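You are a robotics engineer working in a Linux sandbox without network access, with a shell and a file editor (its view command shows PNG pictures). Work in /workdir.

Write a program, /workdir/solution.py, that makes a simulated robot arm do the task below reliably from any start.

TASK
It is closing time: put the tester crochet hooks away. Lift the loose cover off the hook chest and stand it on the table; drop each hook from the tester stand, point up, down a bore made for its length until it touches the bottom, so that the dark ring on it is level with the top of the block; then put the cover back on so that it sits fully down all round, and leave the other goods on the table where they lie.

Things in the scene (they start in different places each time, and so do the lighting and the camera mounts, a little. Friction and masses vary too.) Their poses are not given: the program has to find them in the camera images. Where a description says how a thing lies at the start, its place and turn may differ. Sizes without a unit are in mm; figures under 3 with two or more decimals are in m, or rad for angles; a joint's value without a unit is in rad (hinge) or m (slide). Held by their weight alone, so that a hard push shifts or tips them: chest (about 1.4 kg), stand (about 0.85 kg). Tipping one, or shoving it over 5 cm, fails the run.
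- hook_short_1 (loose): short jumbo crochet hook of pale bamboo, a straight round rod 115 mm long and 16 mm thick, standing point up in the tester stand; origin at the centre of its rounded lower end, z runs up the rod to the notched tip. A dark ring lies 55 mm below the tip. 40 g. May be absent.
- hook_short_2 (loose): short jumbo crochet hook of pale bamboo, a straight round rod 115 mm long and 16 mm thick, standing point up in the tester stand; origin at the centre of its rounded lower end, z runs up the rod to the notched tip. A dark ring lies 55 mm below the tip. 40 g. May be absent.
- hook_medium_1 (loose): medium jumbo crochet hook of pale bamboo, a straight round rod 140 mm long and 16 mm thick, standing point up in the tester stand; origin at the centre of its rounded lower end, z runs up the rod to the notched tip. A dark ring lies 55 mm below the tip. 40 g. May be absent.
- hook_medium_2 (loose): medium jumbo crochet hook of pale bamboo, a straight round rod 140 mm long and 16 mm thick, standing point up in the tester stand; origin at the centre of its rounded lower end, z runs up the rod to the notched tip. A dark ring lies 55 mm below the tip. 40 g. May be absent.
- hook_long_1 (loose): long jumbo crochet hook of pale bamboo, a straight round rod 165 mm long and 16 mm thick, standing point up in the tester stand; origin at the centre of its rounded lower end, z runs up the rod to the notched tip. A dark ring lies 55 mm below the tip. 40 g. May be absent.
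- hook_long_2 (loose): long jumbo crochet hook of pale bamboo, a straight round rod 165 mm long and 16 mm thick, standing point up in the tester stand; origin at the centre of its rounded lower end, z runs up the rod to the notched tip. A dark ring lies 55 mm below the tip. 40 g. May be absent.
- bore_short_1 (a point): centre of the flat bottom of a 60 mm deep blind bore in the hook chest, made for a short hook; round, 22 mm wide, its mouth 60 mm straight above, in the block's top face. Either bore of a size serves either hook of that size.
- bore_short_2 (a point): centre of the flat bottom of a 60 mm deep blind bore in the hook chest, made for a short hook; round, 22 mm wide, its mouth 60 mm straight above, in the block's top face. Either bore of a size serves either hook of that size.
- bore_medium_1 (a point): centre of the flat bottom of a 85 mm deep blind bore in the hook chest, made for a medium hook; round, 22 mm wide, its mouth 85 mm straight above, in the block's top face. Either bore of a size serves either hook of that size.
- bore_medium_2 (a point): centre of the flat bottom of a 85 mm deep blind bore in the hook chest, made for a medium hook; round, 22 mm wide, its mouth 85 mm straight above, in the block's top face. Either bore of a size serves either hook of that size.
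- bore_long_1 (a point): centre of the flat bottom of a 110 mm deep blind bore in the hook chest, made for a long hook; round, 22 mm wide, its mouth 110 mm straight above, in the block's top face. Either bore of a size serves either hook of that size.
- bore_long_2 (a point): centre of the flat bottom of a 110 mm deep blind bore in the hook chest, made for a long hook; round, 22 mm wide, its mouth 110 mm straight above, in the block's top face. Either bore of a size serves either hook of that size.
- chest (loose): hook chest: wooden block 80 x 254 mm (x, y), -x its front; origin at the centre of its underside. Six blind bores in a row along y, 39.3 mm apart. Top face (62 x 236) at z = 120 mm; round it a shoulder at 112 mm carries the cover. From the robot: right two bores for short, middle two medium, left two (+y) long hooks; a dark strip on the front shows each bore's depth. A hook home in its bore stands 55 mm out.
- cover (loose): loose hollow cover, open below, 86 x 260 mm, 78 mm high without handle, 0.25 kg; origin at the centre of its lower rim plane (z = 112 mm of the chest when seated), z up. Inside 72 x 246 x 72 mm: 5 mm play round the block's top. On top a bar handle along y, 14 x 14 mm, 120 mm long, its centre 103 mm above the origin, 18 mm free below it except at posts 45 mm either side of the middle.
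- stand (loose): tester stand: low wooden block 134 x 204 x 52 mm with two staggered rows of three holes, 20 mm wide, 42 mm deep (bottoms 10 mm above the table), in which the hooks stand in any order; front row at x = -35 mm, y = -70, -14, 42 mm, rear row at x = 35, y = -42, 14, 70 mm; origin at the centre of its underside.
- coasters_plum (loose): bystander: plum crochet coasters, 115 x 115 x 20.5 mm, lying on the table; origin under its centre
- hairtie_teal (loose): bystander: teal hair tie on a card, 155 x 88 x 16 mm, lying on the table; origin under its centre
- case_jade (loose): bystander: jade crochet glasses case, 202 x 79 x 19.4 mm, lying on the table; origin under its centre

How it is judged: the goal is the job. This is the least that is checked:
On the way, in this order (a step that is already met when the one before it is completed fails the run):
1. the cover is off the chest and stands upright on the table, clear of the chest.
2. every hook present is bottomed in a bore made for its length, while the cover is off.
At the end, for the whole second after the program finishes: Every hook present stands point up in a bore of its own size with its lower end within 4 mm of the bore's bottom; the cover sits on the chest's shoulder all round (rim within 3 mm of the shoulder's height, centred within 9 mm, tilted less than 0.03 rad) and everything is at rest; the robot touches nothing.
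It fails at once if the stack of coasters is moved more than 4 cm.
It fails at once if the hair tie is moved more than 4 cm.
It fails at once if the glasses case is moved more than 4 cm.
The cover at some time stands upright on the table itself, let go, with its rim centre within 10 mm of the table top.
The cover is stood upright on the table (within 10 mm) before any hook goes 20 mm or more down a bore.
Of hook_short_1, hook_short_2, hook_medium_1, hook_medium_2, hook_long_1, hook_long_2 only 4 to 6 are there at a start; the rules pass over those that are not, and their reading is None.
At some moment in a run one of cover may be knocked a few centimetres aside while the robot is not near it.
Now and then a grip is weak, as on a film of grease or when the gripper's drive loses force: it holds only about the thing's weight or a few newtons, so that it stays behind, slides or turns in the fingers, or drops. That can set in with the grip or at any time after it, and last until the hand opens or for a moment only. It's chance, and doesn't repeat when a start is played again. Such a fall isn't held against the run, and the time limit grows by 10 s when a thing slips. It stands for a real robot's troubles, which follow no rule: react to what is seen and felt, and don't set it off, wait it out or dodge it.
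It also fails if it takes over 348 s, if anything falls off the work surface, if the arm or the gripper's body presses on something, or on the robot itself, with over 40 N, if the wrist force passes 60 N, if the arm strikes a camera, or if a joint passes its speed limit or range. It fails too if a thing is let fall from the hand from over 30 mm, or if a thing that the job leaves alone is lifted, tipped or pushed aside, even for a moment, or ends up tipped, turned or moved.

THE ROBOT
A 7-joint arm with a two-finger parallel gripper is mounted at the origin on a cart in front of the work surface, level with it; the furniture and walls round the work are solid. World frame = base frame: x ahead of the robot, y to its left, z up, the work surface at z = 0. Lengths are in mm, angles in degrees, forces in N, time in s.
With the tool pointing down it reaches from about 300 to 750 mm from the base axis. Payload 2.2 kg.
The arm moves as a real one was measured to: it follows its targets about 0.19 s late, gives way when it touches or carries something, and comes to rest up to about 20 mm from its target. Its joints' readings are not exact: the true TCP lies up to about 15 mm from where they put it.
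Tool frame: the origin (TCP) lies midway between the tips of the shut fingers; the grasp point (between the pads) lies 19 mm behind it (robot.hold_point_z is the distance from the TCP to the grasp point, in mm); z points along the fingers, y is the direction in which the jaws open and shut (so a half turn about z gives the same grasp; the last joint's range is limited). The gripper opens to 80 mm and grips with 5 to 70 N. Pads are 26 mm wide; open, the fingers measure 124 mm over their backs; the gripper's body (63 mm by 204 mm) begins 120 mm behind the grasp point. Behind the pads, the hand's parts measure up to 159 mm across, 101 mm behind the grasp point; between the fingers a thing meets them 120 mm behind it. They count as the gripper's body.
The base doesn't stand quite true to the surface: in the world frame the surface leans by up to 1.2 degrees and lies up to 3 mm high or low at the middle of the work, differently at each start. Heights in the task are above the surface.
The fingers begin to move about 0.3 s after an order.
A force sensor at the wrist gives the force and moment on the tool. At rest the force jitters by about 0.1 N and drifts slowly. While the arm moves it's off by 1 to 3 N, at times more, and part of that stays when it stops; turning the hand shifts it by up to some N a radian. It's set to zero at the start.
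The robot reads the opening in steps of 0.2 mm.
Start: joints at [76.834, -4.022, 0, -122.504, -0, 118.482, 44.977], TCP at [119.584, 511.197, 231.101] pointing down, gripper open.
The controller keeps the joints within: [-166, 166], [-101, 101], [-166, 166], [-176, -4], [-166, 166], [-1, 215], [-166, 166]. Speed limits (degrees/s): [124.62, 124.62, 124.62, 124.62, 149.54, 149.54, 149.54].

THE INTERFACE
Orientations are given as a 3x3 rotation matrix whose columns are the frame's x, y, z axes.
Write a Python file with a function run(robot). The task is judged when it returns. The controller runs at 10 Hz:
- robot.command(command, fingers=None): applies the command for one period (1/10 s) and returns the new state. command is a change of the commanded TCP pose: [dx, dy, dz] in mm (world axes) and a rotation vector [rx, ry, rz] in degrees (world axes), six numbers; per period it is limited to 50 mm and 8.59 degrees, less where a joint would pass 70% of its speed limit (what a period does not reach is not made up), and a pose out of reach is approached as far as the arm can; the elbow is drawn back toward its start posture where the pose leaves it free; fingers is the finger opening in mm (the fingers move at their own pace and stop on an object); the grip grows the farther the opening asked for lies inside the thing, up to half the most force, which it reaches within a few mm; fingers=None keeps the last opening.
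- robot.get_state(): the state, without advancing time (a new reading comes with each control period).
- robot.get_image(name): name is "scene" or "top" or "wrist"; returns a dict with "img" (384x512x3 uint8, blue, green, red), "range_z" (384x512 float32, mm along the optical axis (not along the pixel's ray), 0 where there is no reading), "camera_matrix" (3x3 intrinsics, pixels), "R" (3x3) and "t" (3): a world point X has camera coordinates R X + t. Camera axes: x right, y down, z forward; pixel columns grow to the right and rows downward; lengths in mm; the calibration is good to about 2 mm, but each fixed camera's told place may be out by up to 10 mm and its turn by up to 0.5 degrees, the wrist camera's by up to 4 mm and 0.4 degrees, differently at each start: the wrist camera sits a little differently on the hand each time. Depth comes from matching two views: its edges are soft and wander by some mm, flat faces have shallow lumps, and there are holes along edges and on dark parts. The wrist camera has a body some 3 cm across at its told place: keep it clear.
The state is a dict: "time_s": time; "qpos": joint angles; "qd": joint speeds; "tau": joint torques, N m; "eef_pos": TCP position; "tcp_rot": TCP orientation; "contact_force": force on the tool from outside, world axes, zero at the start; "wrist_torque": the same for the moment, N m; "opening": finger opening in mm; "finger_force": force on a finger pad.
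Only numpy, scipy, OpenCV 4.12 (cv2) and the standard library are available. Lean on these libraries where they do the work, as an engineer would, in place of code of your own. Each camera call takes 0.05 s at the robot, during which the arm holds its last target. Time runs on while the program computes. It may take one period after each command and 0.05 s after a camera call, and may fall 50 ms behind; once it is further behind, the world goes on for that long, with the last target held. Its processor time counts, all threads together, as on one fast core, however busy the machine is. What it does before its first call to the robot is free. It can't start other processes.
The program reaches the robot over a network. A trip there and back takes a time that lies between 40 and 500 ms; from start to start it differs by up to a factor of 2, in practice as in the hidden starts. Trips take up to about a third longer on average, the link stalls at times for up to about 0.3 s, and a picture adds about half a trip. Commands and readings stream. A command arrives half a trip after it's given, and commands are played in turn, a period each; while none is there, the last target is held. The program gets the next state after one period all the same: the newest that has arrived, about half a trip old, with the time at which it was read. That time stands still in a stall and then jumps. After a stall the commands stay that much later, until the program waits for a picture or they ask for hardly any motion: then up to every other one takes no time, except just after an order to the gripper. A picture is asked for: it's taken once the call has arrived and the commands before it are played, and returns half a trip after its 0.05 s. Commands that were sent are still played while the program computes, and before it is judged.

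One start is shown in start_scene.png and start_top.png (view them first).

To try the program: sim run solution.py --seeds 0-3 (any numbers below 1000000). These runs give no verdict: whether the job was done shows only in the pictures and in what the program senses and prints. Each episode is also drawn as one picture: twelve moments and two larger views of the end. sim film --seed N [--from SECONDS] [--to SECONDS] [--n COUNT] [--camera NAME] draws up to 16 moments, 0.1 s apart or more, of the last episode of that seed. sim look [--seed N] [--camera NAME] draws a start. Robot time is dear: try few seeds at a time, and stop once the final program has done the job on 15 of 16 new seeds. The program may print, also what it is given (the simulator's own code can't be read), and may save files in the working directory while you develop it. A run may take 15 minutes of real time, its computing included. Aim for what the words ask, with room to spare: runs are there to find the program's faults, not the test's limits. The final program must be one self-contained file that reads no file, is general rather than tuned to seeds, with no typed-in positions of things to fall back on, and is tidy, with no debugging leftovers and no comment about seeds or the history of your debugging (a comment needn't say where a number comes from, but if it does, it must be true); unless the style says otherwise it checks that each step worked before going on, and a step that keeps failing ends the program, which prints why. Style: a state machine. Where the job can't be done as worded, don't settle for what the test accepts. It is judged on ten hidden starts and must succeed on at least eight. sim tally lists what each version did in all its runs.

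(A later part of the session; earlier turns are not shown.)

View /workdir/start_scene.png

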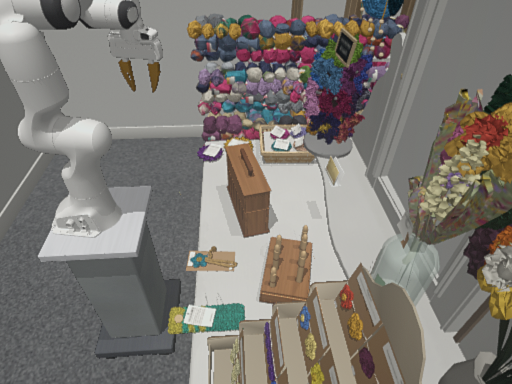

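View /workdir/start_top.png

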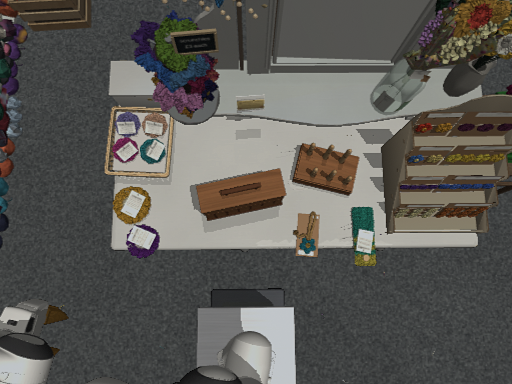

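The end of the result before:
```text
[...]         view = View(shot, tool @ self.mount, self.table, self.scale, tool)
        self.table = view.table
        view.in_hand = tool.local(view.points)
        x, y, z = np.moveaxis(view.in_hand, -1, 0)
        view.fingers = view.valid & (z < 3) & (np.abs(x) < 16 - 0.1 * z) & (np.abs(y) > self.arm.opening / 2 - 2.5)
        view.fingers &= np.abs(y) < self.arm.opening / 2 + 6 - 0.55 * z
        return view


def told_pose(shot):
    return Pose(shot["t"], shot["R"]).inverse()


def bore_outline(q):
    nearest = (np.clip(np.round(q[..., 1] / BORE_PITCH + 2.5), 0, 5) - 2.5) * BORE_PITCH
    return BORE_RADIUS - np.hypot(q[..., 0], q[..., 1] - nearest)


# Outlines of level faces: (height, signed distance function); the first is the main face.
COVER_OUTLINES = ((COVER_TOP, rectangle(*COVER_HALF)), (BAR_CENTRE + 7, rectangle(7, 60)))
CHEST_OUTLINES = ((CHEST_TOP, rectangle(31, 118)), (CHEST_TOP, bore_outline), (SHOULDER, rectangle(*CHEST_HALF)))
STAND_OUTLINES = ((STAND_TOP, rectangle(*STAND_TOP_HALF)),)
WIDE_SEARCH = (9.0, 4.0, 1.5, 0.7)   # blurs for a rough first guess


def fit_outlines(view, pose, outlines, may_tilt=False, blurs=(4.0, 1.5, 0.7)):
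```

```bash
cd /workdir && sed -n 520,985p solution.py
```

```bash
cd /workdir && sed -n 985,1300p solution.py
```

```bash
cd /workdir && sed -n 1300,1580p solution.py
```

```text
def fit_outlines(view, pose, outlines, may_tilt=False, blurs=(4.0, 1.5, 0.7)):
    """Refine a pose: height and tilt on its main face, then place and heading on its faces' edges.

    A pixel is on a face or looks past it; pixels that something nearer hides say nothing.
    Returns None if the thing is not there.
    """
    level, face = outlines[0]
    sample = view.points[::3, ::3][view.solid[::3, ::3]]
    if not may_tilt:
        centre = pose.world(level * Z)
        pose = placing(level * Z, centre, upright(pose.yaw, view.up))
    q = pose.local(sample) - level * Z
    q = q[(face(q) < -4) & (np.abs(q[:, 2]) < 12)]
    if len(q) < 60:
        return None
    plane = np.array([0, 0, np.median(q[:, 2])])
    if may_tilt:
        plane = fit_plane(q, plane, (10, 5, 2.5))
    pose = pose @ placing(level * Z, (level + plane[2]) * Z, upright(0, unit(np.r_[-plane[:2], 1])))

    local, eye = pose.local(view.points), pose.local(view.camera.p)
    edges = []
    for level, face in outlines:
        hidden = cv2.dilate(np.uint8(view.valid & (local[..., 2] > level + 4)), np.ones((5, 5), np.uint8))
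        q = local[view.valid & (hidden == 0)]
        on = q[:, 2] > level - 4
        upper, lower = (eye[:2] + (q[:, :2] - eye[:2]) * np.where(on, 1, (eye[2] - z) / (eye[2] - q[:, 2]))[:, None]
                        for z in (level, level - 4))
        near = np.abs(face(upper)) < 6 * blurs[0]
        edges.append((face, upper[near], lower[near], on[near]))

    def moved(q, shift):
        c, s = np.cos(shift[2] / 100), np.sin(shift[2] / 100)
        return (q - shift[:2]) @ np.array([[c, -s], [s, c]])

    def misfit(shift, chosen, blur):
        parts = [expit(-(np.minimum(face(moved(upper, shift)), face(moved(lower, shift))) + shrink) / blur) - on
                 for (face, upper, lower, on), shrink in zip(chosen, shift[3:])]
        return np.concatenate(parts + [0.05 * shift[:3], 0.5 * (shift[3:] - 1)])

    shift = np.r_[0.0, 0, 0, np.ones(len(edges))]
    for blur in blurs:
        chosen = []
        for face, upper, lower, on in edges:
            near = np.flatnonzero(np.abs(face(moved(upper, shift))) < 5 * blur)
            near = near[::len(near) // 2000 + 1]
            chosen.append((face, upper[near], lower[near], on[near]))
        fit = least_squares(misfit, shift, args=(chosen, blur), method="lm", xtol=1e-2, ftol=1e-3, x_scale=1.0)
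        shift = fit.x
    wrong = np.split(np.abs(fit.fun) > 0.7, np.cumsum([len(on) for *_, on in chosen]))[:-1]
    if len(fit.fun) < 300 or np.abs(shift[3:] - 1).max() > 3.5 or any(part.sum() > 0.2 * len(part) + 10 for part in wrong):
        return None
    return pose @ Pose(np.r_[shift[:2], 0], turn(np.degrees(shift[2] / 100) * Z))


def patches(mask):
    """The connected parts of a mask, largest first."""
    opened = cv2.morphologyEx(np.uint8(mask), cv2.MORPH_OPEN, np.ones((3, 3), np.uint8))
    _, labels, stats, _ = cv2.connectedComponentsWithStats(opened)
    return [labels == 1 + i for i in np.argsort(-stats[1:, cv2.CC_STAT_AREA])[:8]]


def enclosing(points):
    """Centre, heading of the short side, width and length of the least rectangle round the points."""
    centre, (width, length), yaw = cv2.minAreaRect(np.float32(points[:, :2]))
    if width > length:
        width, length, yaw = length, width, yaw + 90
    return np.array(centre), (yaw + 90) % 180 - 90, width, length


def find_block(view, level, outline_size, band):
    """Rough pose of the wooden block whose top is a rectangle of the given size at the given height."""
    mask = view.valid & (np.abs(view.height(view.points) - level) < band) & (view.redness() > 0.2)
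    best, least = None, 60.0
    for patch in patches(cv2.morphologyEx(np.uint8(mask), cv2.MORPH_CLOSE, np.ones((3, 3), np.uint8))):
        points = view.points[patch & mask]
        if len(points) > 200:
            centre, yaw, *size = enclosing(points)
            misfit = np.abs(np.subtract(size, outline_size)).sum()
            if misfit < least:
                best, least = view.on_table(centre, yaw), misfit
    return best


def find_lid(view, allowed):
    """Rough pose of the cover from the largest wooden face among the allowed pixels, also if it leans."""
    smooth = cv2.GaussianBlur(np.float32(view.points), (5, 5), 0)
    normals = np.cross(cv2.Sobel(smooth, -1, 1, 0), cv2.Sobel(smooth, -1, 0, 1))
    faces_up = np.abs(normals[..., 2]) > 0.72 * np.linalg.norm(normals, axis=-1)
    whole = cv2.erode(np.uint8(view.valid), np.ones((3, 3), np.uint8)) > 0
    faces_up |= ~cv2.erode(np.uint8(whole), np.ones((5, 5), np.uint8)).astype(bool)
    mask = allowed & view.solid & faces_up & (view.redness() > 0.25) & (view.height(view.points) > 35)
    for patch in patches(cv2.morphologyEx(np.uint8(mask), cv2.MORPH_CLOSE, np.ones((3, 3), np.uint8)))[:1]:
        points = view.points[patch & mask]
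        if len(points) < 1500:
            break
        plane = fit_plane(points, np.array([0, 0, np.median(points[:, 2])]), (200, 15, 6, 3))
        face = Pose(plane[2] * Z, upright(0, unit(np.r_[-plane[:2], 1])))
        q = face.local(view.points[mask])
        middle = np.median(face.local(points), axis=0)
        centre, yaw, _, _ = enclosing(q[(np.abs(q[:, 2]) < 3) & (np.linalg.norm(q - middle, axis=1) < 200)])
        return face @ Pose(np.r_[centre, -COVER_TOP], turn(yaw * Z))
    return None


def standing_hook(view, block, mouth, depth, hole):
    """The hook that stands in a hole of the given depth, or None."""
    q = block.local(view.points[view.solid & ~view.fingers]) - mouth
    q = q[(np.hypot(q[:, 0], q[:, 1]) < 40) & (q[:, 2] > 20) & (q[:, 2] < 140)]
    inner = q[np.hypot(q[:, 0], q[:, 1]) < 12 + 0.1 * q[:, 2]]
    if len(inner) < 12:
        return None
    cap = inner[inner[:, 2] > np.sort(inner[:, 2])[-6] - 4]
    tip = np.r_[np.median(cap[:, :2], axis=0), np.percentile(cap[:, 2], 85)]
    length = min(HOOK_LENGTHS, key=lambda known: abs(known - depth - tip[2]))
    higher = (np.linalg.norm(q[:, :2] - tip[:2], axis=1) < 15) & (q[:, 2] > tip[2] + 3)
    if abs(length - depth - tip[2]) > 4 or higher.sum() > 8 or np.linalg.norm(cap[:, :2].std(axis=0)) > 7:
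        return None
    axis = Z if np.hypot(*tip[:2]) < 4 else unit(tip + depth / 2 * Z)
    return Hook(block.world(mouth + tip), block.R @ axis, length, hole)


def off_axis(points, anchor, axis):
    return np.linalg.norm(np.cross(points - anchor, axis), axis=-1)


def longest_run(values, gap):
    """The largest group of the values, sorted, in which no two neighbours lie more than the gap apart."""
    values = np.sort(values)
    return max(np.split(values, np.flatnonzero(np.diff(values) > gap) + 1), key=len)


def fit_cylinder(points, anchor, axis):
    """Refine a point on a rod's axis and its direction."""
    across = turn_onto(Z, axis)[:, :2]

    def line(x):
        return anchor + across @ x[:2], unit(axis + across @ x[2:] / 100)

    fit = least_squares(lambda x: np.r_[off_axis(points, *line(x)) - ROD_RADIUS, 0.1 * x], np.zeros(4),
                        loss="soft_l1", f_scale=0.6, max_nfev=20)
    return line(fit.x)


def held_hook(view, expected):
    """The hook between the fingers, in the tool frame, also if it has slid or turned; or None."""
    q = view.in_hand
    between = (view.valid & ~view.fingers & (np.abs(q[..., 1]) < 9) & (q[..., 2] > -90)
               & (np.linalg.norm(q, axis=-1) < expected.length))
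    q, solid = q[between], view.solid[between]
    ridge = q[np.abs(q[:, 1]) < 3]
    pivot = expected.point(np.clip(expected.tip @ expected.axis - 10, 10, expected.length))
    best, most = None, 40
    for angle in np.arange(-40, 41, 1.0):
        axis = turn(angle * Y) @ unit(expected.axis * [1, 0, 1])
        side = np.cross(Y, axis)
        side *= np.sign((view.tool.local(view.camera.p) - pivot) @ side)
        shaft = ridge[np.abs((pivot - ridge) @ axis - 40) < 50]
        counts, edges = np.histogram((shaft - pivot) @ side - ROD_RADIUS, np.arange(-14, 14.1, 0.5))
        counts = np.convolve(counts, np.ones(4), "same")
        if counts.max() > most:
            best, most = (pivot * [1, 0, 1] + edges[np.argmax(counts)] * side, axis), counts.max()
    if best is None:
        return None
    anchor, axis = best
    along = (anchor - q) @ axis
    shaft = (np.abs(off_axis(q, anchor, axis) - ROD_RADIUS) < 2.5) & (along > -10) & (along < expected.length - 60)
    anchor, axis = fit_cylinder(q[shaft], anchor, axis)
    core = q[solid & (np.abs(q[:, 1] - anchor[1]) < 3) & (off_axis(q, anchor, axis) < ROD_RADIUS + 1.5)]
    along = longest_run((core - anchor) @ axis, 12)
    return Hook(anchor + along[-8] * axis, axis, expected.length) if len(along) > 40 else None


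def loose_hooks(view, allowed):
    """The hooks that lie or lean in full view among the allowed pixels."""
    mask = allowed & view.valid & ~view.fingers & view.bamboo() & (view.height(view.points) > 4)
    points, found = view.points[mask], []
    random = np.random.default_rng(0)
    for _ in range(10):
        if len(points) < 150:
            break
        rays = points - view.camera.p
        cores = points + 6 * rays / np.linalg.norm(rays, axis=1, keepdims=True)
        few = cores[::len(cores) // 800 + 1]
        pairs = few[random.integers(len(few), size=(2500, 2))]
        spans = np.linalg.norm(pairs[:, 0] - pairs[:, 1], axis=1)
        pairs = pairs[(spans > 40) & (spans < 130)][:200]
        if not len(pairs):
            break
        a, b = max(pairs, key=lambda ends: np.sum((off_axis(few, ends[0], unit(ends[1] - ends[0])) < 5)
                                                  & (np.linalg.norm(few - ends.mean(axis=0), axis=1) < 110)))
        anchor, axis = (a + b) / 2, unit(b - a)
        for width in (ROD_RADIUS + 4, ROD_RADIUS + 2):
            near = (off_axis(points, anchor, axis) < width) & (np.abs((points - anchor) @ axis) < 150)
            anchor, axis = fit_cylinder(points[near], anchor, axis)
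        skin, points = points[near], points[~near]
        along = longest_run((skin - anchor) @ axis, 8)
        if len(along) < 150 or np.median(np.abs(off_axis(skin, anchor, axis) - ROD_RADIUS)) > 1.0:
            continue
        seen = along[-3] - along[2]
        length = min(HOOK_LENGTHS, key=lambda known: abs(known - 4 - seen))
        if abs(length - 4 - seen) < 9:
            middle = anchor + (along[-3] + along[2]) / 2 * axis
            ends = [Hook(middle + length / 2 * way, way, length) for way in (axis, -axis)]
            rings = [ring_contrast(view, hook) for hook in ends]
            if max(rings) > 0.06:
                found.append(ends[np.argmax(rings)])
    return found


def ring_contrast(view, hook):
    """How clearly the dark ring shows where it would be if the hook points the way it is taken to."""
    toward = unit(np.cross(hook.axis, np.cross(view.camera.p - hook.middle, hook.axis)))
    sides = [ROD_RADIUS * turn(angle * hook.axis) @ toward for angle in (-30, -15, 0, 15, 30)]
    stations = np.arange(-9, 6.1, 0.5)
    u, v = np.moveaxis(view.pixel(hook.point(HOOK_OUT + stations)[:, None] + sides), -1, 0)
    green = ndimage.map_coordinates(np.float32(view.image[..., 1]), [v, u], order=1, mode="nearest").mean(axis=1)
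    return np.max(1 - green[8:-8] / (np.minimum(green[:-16], green[16:]) + 1e-3))


class Surroundings:
    """What the overhead camera saw at the start: the bare table, and the height of all that stays put."""

    CELL, CORNER, SHAPE = 5.0, np.array([250.0, -700.0]), (140, 280)

    def __init__(self, view, correction, chest, stand):
        points = view.points + correction
        heights = cv2.medianBlur(np.float32(np.where(view.valid, view.height(view.points), 0)), 5)
        movable = ((rectangle(*COVER_HALF)(chest.local(points)) < 8) & (heights < 245)
                   | (rectangle(*STAND_HALF)(stand.local(points)) < 8) & (heights < 200))
        cells, inside = self.cells(points)
        inside &= view.valid & ~ndimage.binary_dilation(movable & view.valid, iterations=4)
        plain = np.abs(view.redness()) < 0.13
        self.heights = np.zeros(self.SHAPE)
        keep = inside & view.solid & (heights > 11)
        np.maximum.at(self.heights, tuple(cells[keep].T), heights[keep])
        self.heights = ndimage.grey_closing(self.heights, 3)

        level = inside & (np.abs(heights) < 9)
        bare, goods, table = (np.zeros(self.SHAPE, np.uint8) for _ in range(3))
        bare[tuple(cells[level & plain].T)] = 1
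        goods[tuple(cells[level & ~plain].T)] = 1
        bare = cv2.morphologyEx(cv2.medianBlur(bare, 3), cv2.MORPH_OPEN, np.ones((11, 11), np.uint8))
        cv2.fillConvexPoly(table, cv2.convexHull(cv2.findNonZero(bare)), 1)
        self.bare = (table > 0) & (self.heights == 0) & ~ndimage.binary_opening(goods, np.ones((2, 2)))
        self.low_goods = np.clip(self.heights - 3, 0, 35)
        coarse = self.heights.reshape(70, 2, 140, 2).max(axis=(1, 3))
        furniture = (10 * np.arange(65) <= coarse[..., None]) & (coarse[..., None] > 35)
        self.distance = 10 * ndimage.distance_transform_edt(~furniture) - 5

    def cells(self, points):
        cells = np.floor((points[..., :2] - self.CORNER) / self.CELL).astype(int)
        return np.clip(cells, 0, np.subtract(self.SHAPE, 1)), np.all((cells >= 0) & (cells < self.SHAPE), axis=-1)

    def lookup(self, layer, points):
        cells, _ = self.cells(points)
        return layer[cells[..., 0], cells[..., 1]]

    def clearance(self, points):
        """Distance of each point from the furniture."""
        index = np.concatenate([(points[..., :2] - self.CORNER) / 10 - 0.5, points[..., 2:] / 10], axis=-1)
        return ndimage.map_coordinates(self.distance, np.moveaxis(index, -1, 0), order=1, mode="nearest")

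    def free_table(self, blocks):
        """For each cell, the distance to the nearest thing or edge of the table."""
        centres = (np.moveaxis(np.indices(self.SHAPE), 0, -1) + 0.5) * self.CELL + self.CORNER
        centres = np.dstack([centres, np.zeros(self.SHAPE)])
        free = self.bare.copy()
        for pose, half in blocks:
            free &= rectangle(*half)(pose.local(centres)) > 0
        return self.CELL * ndimage.distance_transform_edt(free)


# ---------------------------------------------------------------- planning

# Points on the hand's body, the camera and the wrist, in the tool frame.
BODY_POINTS = np.vstack([grid((-32, -11, 11, 32), np.linspace(-102, 102, 12), (-139,)),
                         grid((-32, 32), np.linspace(-102, 102, 7), (-162, -185, -210)),
                         grid((55, 85), (-25, -5, 15, 40), (-165, -205)),
                         grid((-45, 45), (-45, 45), (-250, -300, -350))])
BODY_MARGIN = 10.0
MAP_ERROR = 12.0                     # how far the furniture may be from where the overhead camera puts it


def finger_points(opening):
    """Points on the tapered fingers, and the room each of them needs."""
    back = np.array([0, 6, 14, 24, 36, 48, 60, 72, 85, 100, 120.0])
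    points = np.array([[x, side * (opening / 2 + out), -z] for z in back for x in (-13, 0, 13) for side in (-1, 1)
                       for out in (0, min(1 + 0.48 * z, 38))])
    return points, 1 - 0.025 * points[:, 2]


class Scene:
    """Everything the hand has to keep clear of."""

    def __init__(self, surroundings, table, chest, stand, cover, hooks):
        self.surroundings, self.table, self.hooks = surroundings, table, hooks
        self.chest, self.stand, self.cover = chest, stand, cover
        self.boxes = [(chest, CHEST_HALF, CHEST_TOP), (stand, STAND_HALF, STAND_TOP)]
        if cover is not None:
            self.boxes += [(cover, COVER_HALF, COVER_TOP), (cover, (7, 60), BAR_CENTRE + 7)]

    def height(self, points):
        return points[..., 2] - points[..., :2] @ self.table[:2] - self.table[2]

    def on_table(self, points, height=0.0):
        return points + (height - self.height(points))[..., None] * Z

    def room(self, points):
        """Distance of each point from the nearest thing that stands on the table."""
        return np.min([self.surroundings.clearance(points) - MAP_ERROR]
                      + [box_distance(pose.local(points), half, top) for pose, half, top in self.boxes]
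                      + [hook.distance(points) for hook in self.hooks], axis=0)

    def free_table(self):
        return self.surroundings.free_table([(pose, half) for pose, half, _ in self.boxes])

    def slack(self, poses, opening):
        """For each tool pose, the room to spare round the fingers and round the body; negative if none."""
        fingers, needed = finger_points(opening)
        points = (np.vstack([fingers, BODY_POINTS]) @ np.array([pose.R.T for pose in poses])
                  + np.array([pose.p for pose in poses])[:, None])
        room, height, n = self.room(points), self.height(points), len(fingers)
        above = height[:, :n] - self.surroundings.lookup(self.surroundings.low_goods, points[:, :n])
        return (np.where(above.min(axis=1) < 1, -50, (room[:, :n] - needed).min(axis=1)),
                np.minimum(room[:, n:], height[:, n:] - 25).min(axis=1) - BODY_MARGIN)

    def arm_fits(self, q):
        """The forearm and the wrist are clear of everything."""
        elbow, wrist, hub = joint_frames(q)[[3, 4, 6], :3, 3]
        return self.room(np.vstack([np.linspace(elbow, wrist, 6), hub])).min() > 75

    def choose(self, options, opening, least=0.0):
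        """Of the (pose, cost) options, the pose that best combines room and low cost; or None."""
        if not options:
            return None
        poses, costs = zip(*options)
        fingers, body = self.slack(poses, opening)
        score = 3 * np.minimum(fingers, 5) + np.minimum(body, 20) - costs
        refused = Counter()
        for i in np.argsort(-score):
            orientation = poses[i].R.tobytes()
            if min(fingers[i], body[i]) >= least and refused[orientation] < 3:
                q = posture(poses[i])
                if q is not None and self.arm_fits(q):
                    return poses[i]
                refused[orientation] += 1
        return None

    def swing(self, start, q_start, goal, opening, held=None):
        """Poses from start to goal: straight up, round in joint space, straight down; or None."""
        for height, detour in product((230, 280, 330, 380), (False, True)):
            first, last = (reachable(pose.shifted(max(height - pose.p[2], 0) * Z)) for pose in (start, goal))
            stops = [solve_joints(first, q_start, 10), posture(last)]
            if stops[1] is None:
                continue
            if detour:
                middle = np.mean(stops, axis=0)
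                stops.insert(1, np.array([middle[0], -15, 0, -115, 0, 100, middle[6]]))
            joints = np.vstack([np.linspace(a, b, 10) for a, b in zip(stops, stops[1:])])
            poses = [tool_pose(joint_frames(q)) for q in joints]
            clear = np.min(self.slack(poses, opening)) > 8 and all(self.arm_fits(q) for q in joints)
            if clear and (held is None or min(self.room(held.carried(pose).points).min() for pose in poses) > 30):
                return poses + [goal]
        return None


def rod_grasp(hook, jaws, from_tip, angle, depth):
    """Tool pose that holds a hook `depth` behind the fingertips, its butt `angle` toward the camera's side."""
    z = turn(-angle * jaws) @ -hook.axis
    return Pose(hook.point(from_tip) + depth * z, np.column_stack([np.cross(jaws, z), jaws, z]))


def loose_grasps(hook, to_insert):
    """Ways to grip a hook that lies or leans, with their costs.

    To be inserted it must be held by its tip end and not too much across the hand; to be moved, any way will do.
    """
    if abs(hook.axis[2]) > 0.95:
        jaw_axes = [unit(np.cross(hook.axis, turn(yaw * Z)[:, 0])) for yaw in range(0, 360, 45)]
    else:
        jaw_axes = [side * unit(np.cross(Z, hook.axis)) for side in (-1, 1)]
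    places = (30, 37) if to_insert else np.arange(15, hook.length - 14, 12)
    angles = range(0, 71, 5) if to_insert else range(60, 121, 15)
    options = []
    for jaws, angle in product(jaw_axes, angles):
        tilt = angle_between(rod_grasp(hook, jaws, 0, angle, 0).R[:, 2], -Z)
        if tilt > 46:
            continue
        for place, depth in product(places, (16, 10, 6, 4, 2, 0, -1.5, -3)):
            awkward = 0.5 * max(angle - 50, 0) + 0.1 * tilt if to_insert else 0.1 * (tilt + abs(place - hook.length / 2))
            options.append((rod_grasp(hook, jaws, place, angle, depth), awkward - 1.2 * depth))
    return options


COVER_RIM = np.vstack([grid((-43, 43), np.linspace(-130, 130, 14), (0,)), grid((-20, 0, 20), (-130, 130), (0,))])


def parking_place(scene):
    """The place on the table with most room round the cover, and for the hand even if it is knocked; or None."""
    surroundings, room = scene.surroundings, scene.free_table()
    centres = grid(np.arange(330, 720, 5), np.arange(-400, 400, 15), (0,))
    centres = centres[(surroundings.lookup(room, centres) > COVER_HALF[0]) & (np.linalg.norm(centres, axis=1) < 680)]
    hand = Pose(COVER_GRIP, JAWS_ALONG_X).world(np.vstack([BODY_POINTS[::2], finger_points(NARROW)[0][-48:]]))
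    knocks = KNOCK * np.array([X, unit(X + Y), unit(X - Y), Y, -Y])
    best, most = None, -np.inf
    for yaw in range(-30, 31, 5):
        R = upright(yaw)
        gap = surroundings.lookup(room, centres[:, None] + COVER_RIM @ R.T).min(axis=1)
        places, gap = centres[gap > 12], gap[gap > 12]
        if len(places):
            points = places[:, None] + hand @ R.T
            headroom = np.min([surroundings.clearance(points + knock).min(axis=1) for knock in knocks], axis=0)
            score = (np.minimum(np.minimum(gap, headroom + 8), 65) - 0.1 * abs(yaw - scene.chest.yaw)
                     - 0.03 * np.linalg.norm(places - scene.chest.p, axis=1))
            if score.max() > most:
                best, most = Pose(scene.on_table(places[np.argmax(score)]), upright(yaw, scene.chest.up)), score.max()
    return best


def handle_grip(scene, cover):
    """The grip on the cover's handle, in the cover's frame; the hand leans if furniture is in its way."""
    bar = Pose(COVER_GRIP, JAWS_ALONG_X).local(COVER_GRIP * Y + BAR_CENTRE * Z)
    grips = [(placing(bar, COVER_GRIP * Y + BAR_CENTRE * Z, turn(lean * Y) @ JAWS_ALONG_X), 1.5 * abs(lean))
             for lean in range(-24, 25, 6)]
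    grip = scene.choose([(cover @ grip, cost) for grip, cost in grips], NARROW, least=-2 * BODY_MARGIN)
    return grip and cover.inverse() @ grip


def way_clear(scene, cover):
    """The sideways step after which the cover can go straight up without brushing anything."""
    column = (cover.world(COVER_RIM) + np.arange(20, 260, 30)[:, None, None] * Z).reshape(-1, 3)
    steps = np.array([reach * turn(yaw * Z)[:, 0] for reach in range(0, 46, 5) for yaw in range(0, 360, 45)])
    room = scene.room(column + steps[:, None]).min(axis=1)
    return steps[np.argmax(np.minimum(room, 14) - 0.05 * np.linalg.norm(steps, axis=1))]


def laying_pose(scene, held):
    """Tool pose that lays the held hook on the table or on the stand so that it can be gripped for inserting; or None."""
    room = scene.free_table()
    centres = scene.on_table(grid(np.arange(380, 680, 12), np.arange(-420, 300, 12), (0,)), ROD_RADIUS)
    centres = centres[scene.surroundings.lookup(room, centres) > 22]
    across = unit(np.cross(held.axis, Y))
    across *= -np.sign(across[2])
    in_tool = np.column_stack([held.axis, np.cross(across, held.axis), across])
    places = []
    for yaw in range(0, 360, 15):
        R = upright(yaw, scene.chest.up)
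        body = centres[:, None] + np.linspace(-0.5, 0.5, 7)[:, None] * held.length * R[:, 0]
        gaps = scene.surroundings.lookup(room, body).min(axis=1)
        places += [(gaps[i], centres[i], R) for i in np.argsort(-gaps)[:120:2] if gaps[i] > 22]
        on_stand = scene.stand.world((STAND_TOP + ROD_RADIUS) * Z)
        ends = on_stand + np.linspace(-0.5, 0.5, 7)[:, None] * held.length * R[:, 0]
        if abs(R[:, 0] @ scene.stand.R[:, 1]) > 0.7 and scene.room(ends + 20 * Z).min() > 25:
            places.append((30.0, on_stand, R))
    if not places:
        return None
    regrips = [rod_grasp(Hook(centre + held.length / 2 * R[:, 0], R[:, 0], held.length), R[:, 1], 37, 65, -6)
               for _, centre, R in places]
    spare = np.minimum(np.min(scene.slack(regrips, NARROW), axis=0), [gap - 15 for gap, _, _ in places])
    for i in np.argsort(-spare)[:min(60, np.sum(spare > 3))]:
        _, centre, R = places[i]
        pose = placing(held.middle, centre, R @ in_tool.T)
        if scene.choose([(pose.shifted(12 * Z), 0)], NARROW, 5) and scene.choose([(regrips[i], 0)], NARROW):
            return pose
    return None
```

```text
    return None


def pushing_stroke(scene, hook):
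    """Start and end of a stroke of the shut fingers that brings a lying hook to where it can be gripped; or None."""
    room = scene.free_table()
    along = unit(hook.axis * [1, 1, 0])
    across = np.cross(Z, along)
    pushes = [(along, hook.butt), (-along, hook.tip),
              (across, hook.middle - ROD_RADIUS * across), (-across, hook.middle + ROD_RADIUS * across)]
    for distance, (direction, contact) in product((35, 70, 105, 140, 175), pushes):
        track = hook.points + np.linspace(10, distance, 6)[:, None, None] * direction
        moved = replace(hook, tip=hook.tip + (distance - 10) * direction)
        if (scene.room(track).min() < 4 or scene.surroundings.lookup(scene.surroundings.bare, track).min() == 0
                or scene.surroundings.lookup(room, moved.middle + 30 * direction) == 0):
            continue
        sideways = np.cross(Z, direction)
        options = []
        for side, lean, offset, gap in product((1, -1), (0, 30), (0, -5, 5, -10, 10), (12, 5)):
            R = turn(lean * sideways) @ np.column_stack([side * sideways, side * direction, -Z])
            start = Pose(contact - gap * direction + offset * sideways - 4 * Z, R)
            stroke = [start.shifted(step * direction) for step in np.linspace(0, distance + gap, 5)]
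            if np.min(scene.slack(stroke, SHUT)) > 0:
                options.append((start, abs(offset) + 0.1 * lean - gap))
        start = scene.choose(options, SHUT)
        if start and scene.choose(loose_grasps(moved, False), NARROW):
            return start, start.shifted(((contact - start.p) @ direction + distance) * direction)
    return None


# ---------------------------------------------------------------- the job

class Job:
    """The state machine.  Each state is a method that checks its own work and returns the next state,
    or raises Retry."""

    MOST_FAILURES, MOST_VISITS = 5, 14       # of one state, while the job gets no further

    def __init__(self, robot):
        self.robot = robot
        self.arm = Arm(robot)
        self.camera = WristCamera(self.arm)
        self.surroundings = self.chest = self.stand = self.cover = None
        self.wanted = Counter()      # how many hooks there are of each length
        self.waiting = []            # hooks that stand in the stand or in a wrong bore
        self.home = []               # hooks that are put away
        self.stock_is_fresh = False
        self.hook = None             # the hook being dealt with
        self.held = None             # that hook in the tool frame
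        self.bore = None             # where it goes
        self.lost_at = None          # where to start looking for a hook that is missing
        self.plan = None             # how to get at a hook that fell
        self.search_later = False    # put the standing hooks away before trying again for one that fell
        self.lying = []              # the one that has to wait, if it has been seen
        self.seatings = 0
        self.closing = False         # all hooks are home and the cover is to go on

    def run(self):
        state, visits, failures, why = self.survey, Counter(), Counter(), ""
        while state is not None:
            step = (state.__name__, len(self.home))
            visits[step] += 1
            if visits[step] > self.MOST_VISITS or failures[step] >= self.MOST_FAILURES:
                raise Abort(f"{state.__name__} keeps failing ({why})")
            try:
                state = state()
            except Retry as trouble:
                failures[step] += 1
                why = str(trouble)
                self.say(f"{state.__name__}: {why}")
                state = trouble.state or state

    def say(self, text):
        print(f"[{self.arm.state['time_s']:5.1f} s] {text}")

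    # ---- what is known

    @property
    def missing(self):
        known = self.waiting + self.home + ([self.held] if self.held else [])
        return self.wanted - Counter(hook.length for hook in known)

    @property
    def ceiling(self):
        """A height at which the fingertips pass over everything, a hook that fell included."""
        if self.missing:
            return CHEST_TOP + max(HOOK_LENGTHS) + 20
        return max([hook.tip[2] for hook in self.waiting + self.home] + [CHEST_TOP + 10]) + 30

    def scene(self, cover=True, without=None):
        return Scene(self.surroundings, self.camera.table, self.chest, self.stand, self.cover if cover else None,
                     [hook for hook in self.waiting + self.home + self.lying if hook is not without])

    def hook_in(self, view, hole):
        block, index = hole
        if block == "stand":
            return standing_hook(view, self.stand, STAND_MOUTHS[index], STAND_TOP - STAND_FLOOR, hole)
        return standing_hook(view, self.chest, BORE_MOUTHS[index], BORE_LENGTHS[index] - HOOK_OUT, hole)

    # ---- shared moves

    def travel(self, goal, height=0.0, point=ORIGIN, tolerance=5.0, speed=250.0):
        """Take a point of the tool to the goal, up and over at the given height.  False if that went wrong."""
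        arm = self.arm
        q, q_goal = arm.state["qpos"], posture(reachable(goal, point))
        if (max(angle_between(pose.up, -Z) for pose in (arm.reference, goal)) > 25
                or q_goal is not None and abs(q_goal[6] - q[6]) > 140):
            scene = self.scene(cover=arm.load < COVER_WEIGHT)
            poses = scene.swing(arm.reference, q, goal, arm.fingers, self.held)
            if poses is None:
                raise Retry("no free way for the hand")
        else:
            poses = [pose.shifted((height - pose.world(point)[2]) * Z) for pose in (arm.reference, goal)
                     if pose.world(point)[2] < height - 5] + [goal]
            poses = [reachable(pose, point) for pose in poses]
        if not arm.move(*poses, point=point, speed=speed):
            return False
        arm.settle(tolerance, point)
        return not arm.empty

    def look_from(self, pose, height=0.0):
        if not self.travel(pose, height):
            self.rise(30)
            raise Retry("bumped into something")
        return self.camera.look()

    def rise(self, distance):
        self.arm.move(reachable(self.arm.reference.shifted(distance * Z)))

    def let_go(self, opening, rise):
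        self.arm.release(opening)
        self.held = None
        self.rise(rise)

    def lift(self, offset):
        """Lift what has just been gripped.  If the grip is felt to fail, put it down again and let go."""
        arm, start = self.arm, self.arm.reference
        if arm.move(reachable(start.shifted(offset)), speed=70, firm=True):
            return True
        arm.wait(2)
        arm.relax()
        if not arm.empty:
            arm.press(start.shifted(-2 * unit(offset)), 50, 3 + arm.load)
        self.let_go(NARROW, 70)
        return False

    # ---- states: the layout

    def survey(self):
        """Find chest and stand from above, then the chest exactly with the wrist camera."""
        arm, lid = self.arm, SHOULDER + COVER_TOP
        shot = self.robot.get_image("top")
        overhead = View(shot, told_pose(shot), np.zeros(3))
        chest = find_block(overhead, lid, 2 * np.array(COVER_HALF), 12)
        stand = find_block(overhead, STAND_TOP, 2 * np.array(STAND_TOP_HALF), 12)
        if chest is None or stand is None:
            raise Retry("chest or stand not seen from above")
        above, start = chest @ Pose((lid + 135) * Z, JAWS_ALONG_X), arm.reference
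        halfway = Pose(np.r_[(start.p[:2] + above.p[:2]) / 2, above.p[2]], turn(turn_between(start.R, above.R) / 2) @ start.R)
        arm.move(halfway, above)
        arm.settle(5)
        view = self.camera.look()
        rough = find_block(view, lid, 2 * np.array(COVER_HALF), 8) or view.on_table(chest.p, chest.yaw)
        self.cover = fit_outlines(view, rough.shifted(SHOULDER * view.up), COVER_OUTLINES, True, WIDE_SEARCH)
        if self.cover is None:
            arm.move(halfway, start)
            arm.settle(5)
            raise Retry("cover not seen from close by")
        self.camera.scale *= np.clip(lid / view.height(self.cover.world(COVER_TOP * Z)), 0.985, 1.015)
        self.chest = view.on_table(self.cover.world(-SHOULDER * Z), self.cover.yaw)
        correction = self.chest.p - chest.p
        self.stand = stand.shifted(correction)
        self.surroundings = Surroundings(overhead, correction, self.chest, self.stand)
        return self.grip_cover

    # ---- states: the cover

    def see_cover(self, view):
        """The cover's pose, or None; updates where it is believed to be from as much of it as shows."""
        allowed = (~view.fingers & (self.scene(cover=False).room(view.points) > 5)
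                   & (np.linalg.norm(view.points - self.cover.p, axis=-1) < 330))
        rough = find_lid(view, allowed)
        if rough is None:
            return None
        cover = fit_outlines(view, rough, COVER_OUTLINES, True, WIDE_SEARCH)
        self.cover = cover or rough
        return cover

    def locate_cover(self):
        self.arm.fingers = WIDE
        height = max(self.ceiling, self.cover.world(COVER_TOP * Z)[2] + 130, 235)
        view = self.look_from(Pose(np.r_[self.cover.p[:2], height], upright(self.cover.yaw) @ JAWS_ALONG_X), height)
        if self.see_cover(view) is None:
            raise Retry("cover not seen standing")
        return view

    def find_cover(self):
        return self.judge_cover(self.locate_cover())

    def check_cover(self):
        """Look at the cover that has just been let go."""
        self.arm.settle(4.0)
        view = self.camera.look()
        cover = fit_outlines(view, self.cover, COVER_OUTLINES, True)
        if cover is None:
            return self.find_cover
        self.cover = cover
        return self.judge_cover(view)

    def judge_cover(self, view):
        """The state that follows from where the cover is."""
        rim = self.cover.world(COVER_RIM)
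        if self.closing:
            off_level = np.abs(view.height(rim) - SHOULDER).max()
            off_centre = np.hypot(*self.chest.local(self.cover.p)[:2])
            if off_level < 3 and off_centre < 9 and angle_between(self.cover.up, view.up) < 1.0:
                self.say(f"done: {len(self.home)} hooks put away; the cover's rim is within {off_level:.1f} mm "
                         f"of the shoulder's height, {off_centre:.1f} mm off centre")
                return self.withdraw
        elif np.abs(view.height(rim)).max() < 5 and rectangle(*CHEST_HALF)(self.chest.local(rim)).min() > 8:
            return self.find_hooks
        return self.grip_cover

    def withdraw(self):
        self.rise(50)
        self.arm.wait(8)

    def grip_cover(self):
        arm, scene = self.arm, self.scene(cover=False)
        grip = handle_grip(scene, self.cover)
        if grip is None:
            raise Retry("no room for the hand at the cover", self.find_cover)
        arm.fingers = AJAR
        hover = self.cover @ grip.shifted(48 * Z)
        view = self.look_from(hover, max(self.ceiling, hover.p[2]))
        cover = fit_outlines(view, self.cover, COVER_OUTLINES, True)
        if cover is None:
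            raise Retry("cover has moved", self.find_cover)
        self.cover, grip = cover, cover @ grip
        arm.fingers = NARROW
        reached = arm.move(grip.shifted(36 * cover.up), grip, speed=60)
        if reached:
            arm.settle(1.5)
        if not (reached and arm.grip(COVER_WEIGHT)):
            self.let_go(NARROW, 110)
            raise Retry("no firm grip on the handle", self.find_cover)
        if not self.lift(28 * Z):
            raise Retry("cover slipped", self.find_cover)
        if view.height(cover.p) < 10:
            arm.move(arm.reference.shifted(way_clear(scene, cover)), speed=80)
        return self.seat_cover if self.closing else self.park_cover

    def carry_cover(self, place, gap):
        """Bring the cover to a gap above a place; returns its pose in the tool frame as seen there."""
        arm, held = self.arm, Pose(COVER_GRIP, JAWS_ALONG_X).inverse()
        askew = np.abs((arm.reference @ held).R[2, :2]) @ COVER_HALF
        height = self.chest.p[2] + CHEST_TOP + (HOOK_OUT if self.home else 0) + 25 + askew
        arrived = self.travel(place.shifted(gap * place.up) @ held.inverse(), height, held.p, 3.0, 200.0)
        view = self.camera.look()
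        self.cover = view.tool @ held
        cover = fit_outlines(view, self.cover, COVER_OUTLINES, True) or self.see_cover(view)
        if arm.empty:
            self.let_go(NARROW, 110)
            raise Retry("cover slipped", self.find_cover)
        if not arrived:
            self.rise(25)
            raise Retry("cover bumped into something")
        if cover is None:
            raise Retry("cover not seen in the hand")
        return view.tool.inverse() @ cover

    def set_cover_down(self, place, gap, tolerance):
        """Carry the cover to its place, lower it until it rests there, and let go."""
        arm, held = self.arm, self.carry_cover(place, gap)
        down = place @ held.inverse()
        if arm.move(down.shifted((gap - 5) * place.up), down.shifted(15 * place.up), speed=60, point=held.p):
            arm.settle(tolerance, held.p)
            arm.press(down.shifted(-16 * place.up), 18, COVER_WEIGHT + 2, held.p)
        self.cover = arm.pose @ held
        if place.local(self.cover.p)[2] > 20 and not arm.empty:
            self.rise(20)
            raise Retry("something is in the cover's way", self.park_cover)
        self.let_go(AJAR, 45)
        return self.check_cover

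    def park_cover(self):
        self.closing = False
        place = parking_place(self.scene(cover=False))
        if place is None:
            raise Abort("no room on the table for the cover")
        return self.set_cover_down(place, 25, 2.5)

    def seat_cover(self):
        """Put the cover on.  After two failures, set it aside and take a new look at the chest."""
        self.seatings += 1
        if self.seatings % 3 == 0:
            return self.park_cover
        return self.set_cover_down(self.chest.shifted(SHOULDER * self.chest.up), CHEST_TOP + HOOK_OUT + 25 - SHOULDER, 1.0)

    # ---- states: taking stock

    def find_hooks(self):
        """Look at the stand."""
        self.arm.fingers = WIDE
        above = self.stand @ Pose(np.array([-85, 0, 250]), upright(-90) @ JAWS_ALONG_X)
        view = self.look_from(above, self.ceiling)
        self.stand = find_block(view, STAND_TOP, 2 * np.array(STAND_TOP_HALF), 5) or self.stand
        stand = fit_outlines(view, self.stand, STAND_OUTLINES)
        if stand is None:
            raise Retry("stand not seen")
        self.stand = stand
        self.waiting = list(filter(None, (self.hook_in(view, ("stand", i)) for i in range(6))))
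        return self.find_chest

    def find_chest(self):
        """Look at the chest, from where the hand will hold the cover over it."""
```

```text
        """Look at the chest, from where the hand will hold the cover over it."""
        above = self.chest @ Pose(COVER_GRIP * Y + (305 if self.missing else 225) * Z, JAWS_ALONG_X)
        view = self.look_from(above, max(self.ceiling, 225))
        chest = fit_outlines(view, self.chest, CHEST_OUTLINES) or fit_outlines(view, self.chest, CHEST_OUTLINES,
                                                                               blurs=WIDE_SEARCH)
        if chest is None:
            self.chest = find_block(view, CHEST_TOP - 4, 2 * np.array(CHEST_HALF), 8) or self.chest
            raise Retry("chest not seen")
        self.chest = chest
        inside = list(filter(None, (self.hook_in(view, ("chest", i)) for i in range(6))))
        self.home = [hook for hook in inside if hook.length == BORE_LENGTHS[hook.hole[1]]]
        self.waiting += [hook for hook in inside if hook.length != BORE_LENGTHS[hook.hole[1]]]
        self.wanted |= Counter(hook.length for hook in self.waiting + self.home)
        if self.wanted.total() < 4 or max(self.wanted.values()) > 2:
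            count, self.wanted = self.wanted.total(), Counter()
            raise Retry(f"the {count} hooks seen are not a possible set", self.find_hooks)
        self.stock_is_fresh = True
        return self.next_hook

    def next_hook(self):
        """Long hooks go first: no taller one is then in the fingers' way, and none passes over a deeper bore."""
        fresh, self.stock_is_fresh = self.stock_is_fresh, False
        if self.missing and not (self.search_later and self.waiting):
            return self.search_hook if fresh else self.find_hooks
        if self.waiting:
            self.hook = max(self.waiting, key=lambda hook: (hook.hole[0] == "chest", hook.length,
                                                            -np.linalg.norm(hook.tip - self.chest.p)))
            return self.grip_hook
        if not fresh:
            return self.find_hooks
        self.closing = True
        return self.find_cover

    # ---- states: one hook

    def hook_grip(self, hook):
        """The best tool pose for gripping a standing hook by its tip."""
        options = [(Pose(hook.point(HOOK_GRIP_DEPTH), upright(self.chest.yaw + swing, hook.axis) @ JAWS_ALONG_X),
                    0.1 * abs(swing)) for swing in range(-105, 61, 15)]
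        if hook.hole[0] == "chest":
            floor = self.chest.world(CHEST_TOP * Z)[2] + 6
            options = [(pose.shifted(max(floor - pose.p[2], 0) * hook.axis), cost) for pose, cost in options]
        grip = self.scene(without=self.hook).choose(options, AJAR, least=-BODY_MARGIN)
        if grip is None:
            raise Retry("no room for the hand at the hook", self.find_hooks)
        return grip

    def grip_hook(self):
        arm = self.arm
        arm.fingers = AJAR
        grip = self.hook_grip(self.hook)
        view = self.look_from(grip.shifted((HOOK_GRIP_DEPTH + 28) * Z - 6 * grip.R[:, 0]), self.ceiling)
        if self.hook.hole[0] == "stand":
            self.stand = fit_outlines(view, self.stand, STAND_OUTLINES) or self.stand
        hook = self.hook_in(view, self.hook.hole)
        if hook is None or hook.length != self.hook.length:
            raise Retry("hook is not where it was", self.find_hooks)
        grip = Pose(hook.tip + (grip.p - self.hook.tip) @ self.hook.axis * hook.axis,
                    turn_onto(self.hook.axis, hook.axis) @ grip.R)
        reached = arm.move(grip.shifted((HOOK_GRIP_DEPTH + 12) * hook.axis), grip, speed=80)
        if reached:
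            arm.settle(2.0)
        if not (reached and arm.grip(HOOK_WEIGHT)):
            self.let_go(AJAR, 60)
            raise Retry("no firm grip on the hook")
        self.lost_at = hook.tip
        top = STAND_TOP if hook.hole[0] == "stand" else CHEST_TOP
        if not self.lift((top - view.height(hook.butt) + 12) * hook.axis):
            raise Retry("hook slipped")
        self.waiting = [other for other in self.waiting if other is not self.hook]
        self.held = hook.carried(grip.inverse())
        return self.check_pick

    def check_grip(self):
        if self.arm.empty:
            self.lost_at = self.arm.pose.p
            self.let_go(AJAR, 50)
            raise Retry("hook slipped", self.find_hooks)

    def see_held_hook(self):
        view = self.camera.look()
        held = held_hook(view, self.held)
        self.arm.wait(1 if held else 4)
        self.check_grip()
        if held is None:
            raise Retry("hook not seen in the hand")
        self.held = held
        return view

    def check_pick(self):
        """See that the hook has come along and how it sits in the fingers."""
        self.see_held_hook()
        return self.carry_hook

    def carry_hook(self):
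        """Bring the hook upright over a free bore of its size."""
        taken = [hook.hole[1] for hook in self.home + self.waiting if hook.hole[0] == "chest"]
        free = [i for i in range(6) if BORE_LENGTHS[i] == self.held.length and i not in taken]
        if not free:
            raise Abort("no free bore for the hook in hand")
        across = angle_between(self.held.axis, -Z)
        swings = range(-90, 46, 15) if across < 20 else range(-180, 180, 15)
        for self.bore in reversed(free):
            bottom = self.chest.world(BORE_MOUTHS[self.bore] - (self.held.length - HOOK_OUT - 4) * Z)
            options = [(placing(self.held.butt, bottom, upright(self.chest.yaw + swing, self.chest.up) @ JAWS_ALONG_X
                                @ turn_onto(self.held.axis, -Z)), 0.1 * abs(swing) * (across < 20))
                       for swing in swings]
            options = [(pose, cost) for pose, cost in options
                       if across < 20 or posture(pose.shifted((self.held.length - 25) * Z)) is not None]
            home = self.scene().choose(options, NARROW, least=-BODY_MARGIN / 2)
            if home is not None:
                break
        else:
            raise Retry("no room for the hand at the bore", self.lay_hook_down)
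        over = home.shifted((self.held.length - HOOK_OUT + 24) * self.chest.up)
        height = max([hook.tip[2] + 22 for hook in self.waiting + self.home
                      if hook.hole[0] == "stand" or hook.hole[1] < self.bore] + [CHEST_TOP + 42])
        if across > 35:
            over = over.shifted(-SLANTED_LOOK * unit(over.up * [1, 1, 0]))
        arrived = self.travel(over, height, self.held.butt, 3.0)
        self.check_grip()
        if not arrived:
            self.rise(40)
            self.see_held_hook()
            raise Retry("hook bumped into something")
        return self.insert_hook

    def insert_hook(self):
        """Line the hook up with the bore as both appear in one picture, and lower it until it touches."""
        arm = self.arm
        view = self.see_held_hook()
        chest = fit_outlines(view, self.chest, CHEST_OUTLINES)
        if chest is None:
            self.say("chest not seen from here; going by the last look")
        chest = self.chest = chest or self.chest
        butt, depth = self.held.butt, self.held.length - HOOK_OUT
        R = turn_onto(view.tool.R @ self.held.axis, chest.up) @ view.tool.R
        mouth = placing(butt, chest.world(BORE_MOUTHS[self.bore]), R)
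        arm.move(mouth.shifted(20 * chest.up), mouth.shifted(7 * chest.up), speed=50, point=butt)
        arm.settle(1.2, butt)
        fingertips = chest.local(mouth.world(finger_points(16)[0]))[:, 2].min() - CHEST_TOP
        if not arm.press(mouth.shifted(-20 * chest.up), 35, 4, butt, linger=0):
            arm.press(mouth.shifted(-min(depth + 9, fingertips - 2) * chest.up), 45, 4, butt)
        short = chest.local(arm.pose.world(butt))[2] - CHEST_TOP + depth
        self.lost_at = mouth.p
        if short > 20 and not arm.empty:
            arm.move(mouth.shifted(28 * chest.up), speed=60)
            raise Retry(f"hook stopped {short:.0f} mm above the bottom", self.check_pick)
        self.let_go(NARROW, 68)
        return self.check_hook

    def check_hook(self):
        self.arm.settle(8.0)
        hook = self.hook_in(self.camera.look(), ("chest", self.bore))
        if hook is None or hook.length != BORE_LENGTHS[self.bore]:
            raise Retry("hook is not home", self.find_hooks)
        self.home.append(hook)
        self.say(f"{hook.length:.0f} mm hook is in bore {self.bore + 1}, "
                 f"{self.chest.local(hook.tip)[2] - CHEST_TOP:.1f} mm out")
        return self.next_hook

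    # ---- states: a hook that fell

    def see_loose_hook(self, view, near):
        """The missing hook nearest to a place, or None."""
        scene = self.scene(cover=False)
        allowed = self.surroundings.clearance(view.points) > 5
        for hook in scene.hooks:
            allowed &= hook.distance(view.points) > 7
        hooks = [hook for hook in loose_hooks(view, allowed) if hook.length in self.missing]
        return min(hooks, key=lambda hook: np.linalg.norm(hook.middle - near), default=None)

    def overlook(self, spot, height):
        """A tool pose at the given height with the camera straight over a spot, or None."""
        options = []
        for yaw in range(-150, 91, 30):
            R = upright(yaw) @ JAWS_ALONG_X
            options.append((reachable(Pose(np.r_[spot[:2], height] - 85 * R[:, 0], R)), 0.05 * abs(yaw + 60)))
        return self.scene().choose(options, WIDE)

    def search_hook(self):
        """Look the table over, outward from where the hook was lost."""
        self.search_later, self.lying = False, []
        self.locate_cover()
        start = self.chest.p if self.lost_at is None else self.lost_at
        between = (self.chest.world(-127 * Y) + self.stand.world(102 * Y)) / 2
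        spots = [between] + sorted(grid((420, 540, 660), (-360, -200, -40, 130), (0,)),
                                   key=lambda spot: np.linalg.norm((spot - start)[:2]))
        for spot in [start] + spots:
            pose = self.overlook(spot, self.ceiling)
            self.hook = pose and self.see_loose_hook(self.look_from(pose), start)
            if self.hook:
                return self.plan_rescue
        self.search_later = True
        raise Retry("a hook that fell is nowhere to be seen", self.find_hooks)

    def plan_rescue(self):
        """Look closely at the hook that fell and decide how to get hold of it."""
        self.arm.fingers = WIDE
        height = max(max(hook.tip[2] for hook in self.home + self.waiting + [self.hook]), CHEST_TOP, self.hook.butt[2]) + 35
        pose = self.overlook(self.hook.middle, height)
        if pose is not None:
            view = self.look_from(pose, height)
            self.chest = fit_outlines(view, self.chest, CHEST_OUTLINES) or self.chest
            self.stand = fit_outlines(view, self.stand, STAND_OUTLINES) or self.stand
            self.cover = fit_outlines(view, self.cover, COVER_OUTLINES, True) or self.cover
            self.hook = self.see_loose_hook(view, self.hook.middle) or self.hook
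        self.lost_at, scene = self.hook.middle, self.scene()
        for to_insert in (True, False):
            grip = scene.choose(loose_grasps(self.hook, to_insert), NARROW)
            if grip and (to_insert or laying_pose(scene, self.hook.carried(grip.inverse()))):
                self.plan = grip, to_insert
                return self.grip_loose_hook
        self.plan = None if self.waiting else pushing_stroke(scene, self.hook)
        if self.plan is not None:
            return self.push_hook
        self.search_later, self.lying = True, [self.hook]
        raise Retry("the hand cannot get at the hook that fell", self.find_hooks)

    def grip_loose_hook(self):
        arm, (grip, to_insert) = self.arm, self.plan
        arm.fingers = NARROW
        view = self.look_from(grip.shifted(45 * Z), self.ceiling)
        hook = self.see_loose_hook(view, self.hook.middle)
        if hook is not None:
            if hook.axis @ self.hook.axis < 0.9 or np.linalg.norm(hook.middle - self.hook.middle) > 20:
                self.hook = hook
                raise Retry("the hook does not lie as it seemed to", self.plan_rescue)
            change = placing(self.hook.tip, hook.tip, turn_onto(self.hook.axis, hook.axis))
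            grip, self.hook = change @ grip, hook
        arm.move(grip.shifted(35 * Z), grip.shifted(20 * Z), speed=60)
        arm.settle(1.2)
        arm.press(grip.shifted(-1.5 * Z), 18, 3)
        arm.wait(3)
        held = self.hook.carried(arm.pose.inverse())
        if not arm.grip(HOOK_WEIGHT):
            self.let_go(NARROW, 60)
            raise Retry("no firm grip on the hook", self.plan_rescue)
        if not self.lift(40 * Z):
            raise Retry("hook slipped", self.plan_rescue)
        self.held = held
        return self.check_pick if to_insert else self.lay_hook_down

    def lay_hook_down(self):
        """Lay the hook on open table, to be gripped again."""
        arm = self.arm
        down = laying_pose(self.scene(), self.held)
        if down is None:
            raise Abort("no room to lay the hook down")
        arrived = self.travel(down.shifted(30 * Z), self.ceiling + 25, tolerance=3.0)
        self.check_grip()
        if not arrived:
            self.rise(40)
            raise Retry("hook bumped into something")
        arm.press(down.shifted(-10 * Z), 20, 3)
        self.hook = self.held.carried(arm.pose)
        self.let_go(NARROW, 50)
        return self.plan_rescue

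    def push_hook(self):
        """Push the hook out of a narrow place with the shut fingers."""
        arm, (start, end) = self.arm, self.plan
        arm.fingers = SHUT
        if self.travel(start.shifted(25 * Z), self.ceiling, tolerance=1.5, speed=150.0):
            arm.press(start, 20, 3)
            arm.press(end, 30, 6)
        self.hook = replace(self.hook, tip=self.hook.tip + (arm.pose.p - start.p) * [1, 1, 0])
        self.rise(130)
        return self.plan_rescue


def run(robot):
    job = Job(robot)
    try:
        job.run()
    except Abort as reason:
        job.say(f"stopped: {reason}")
```

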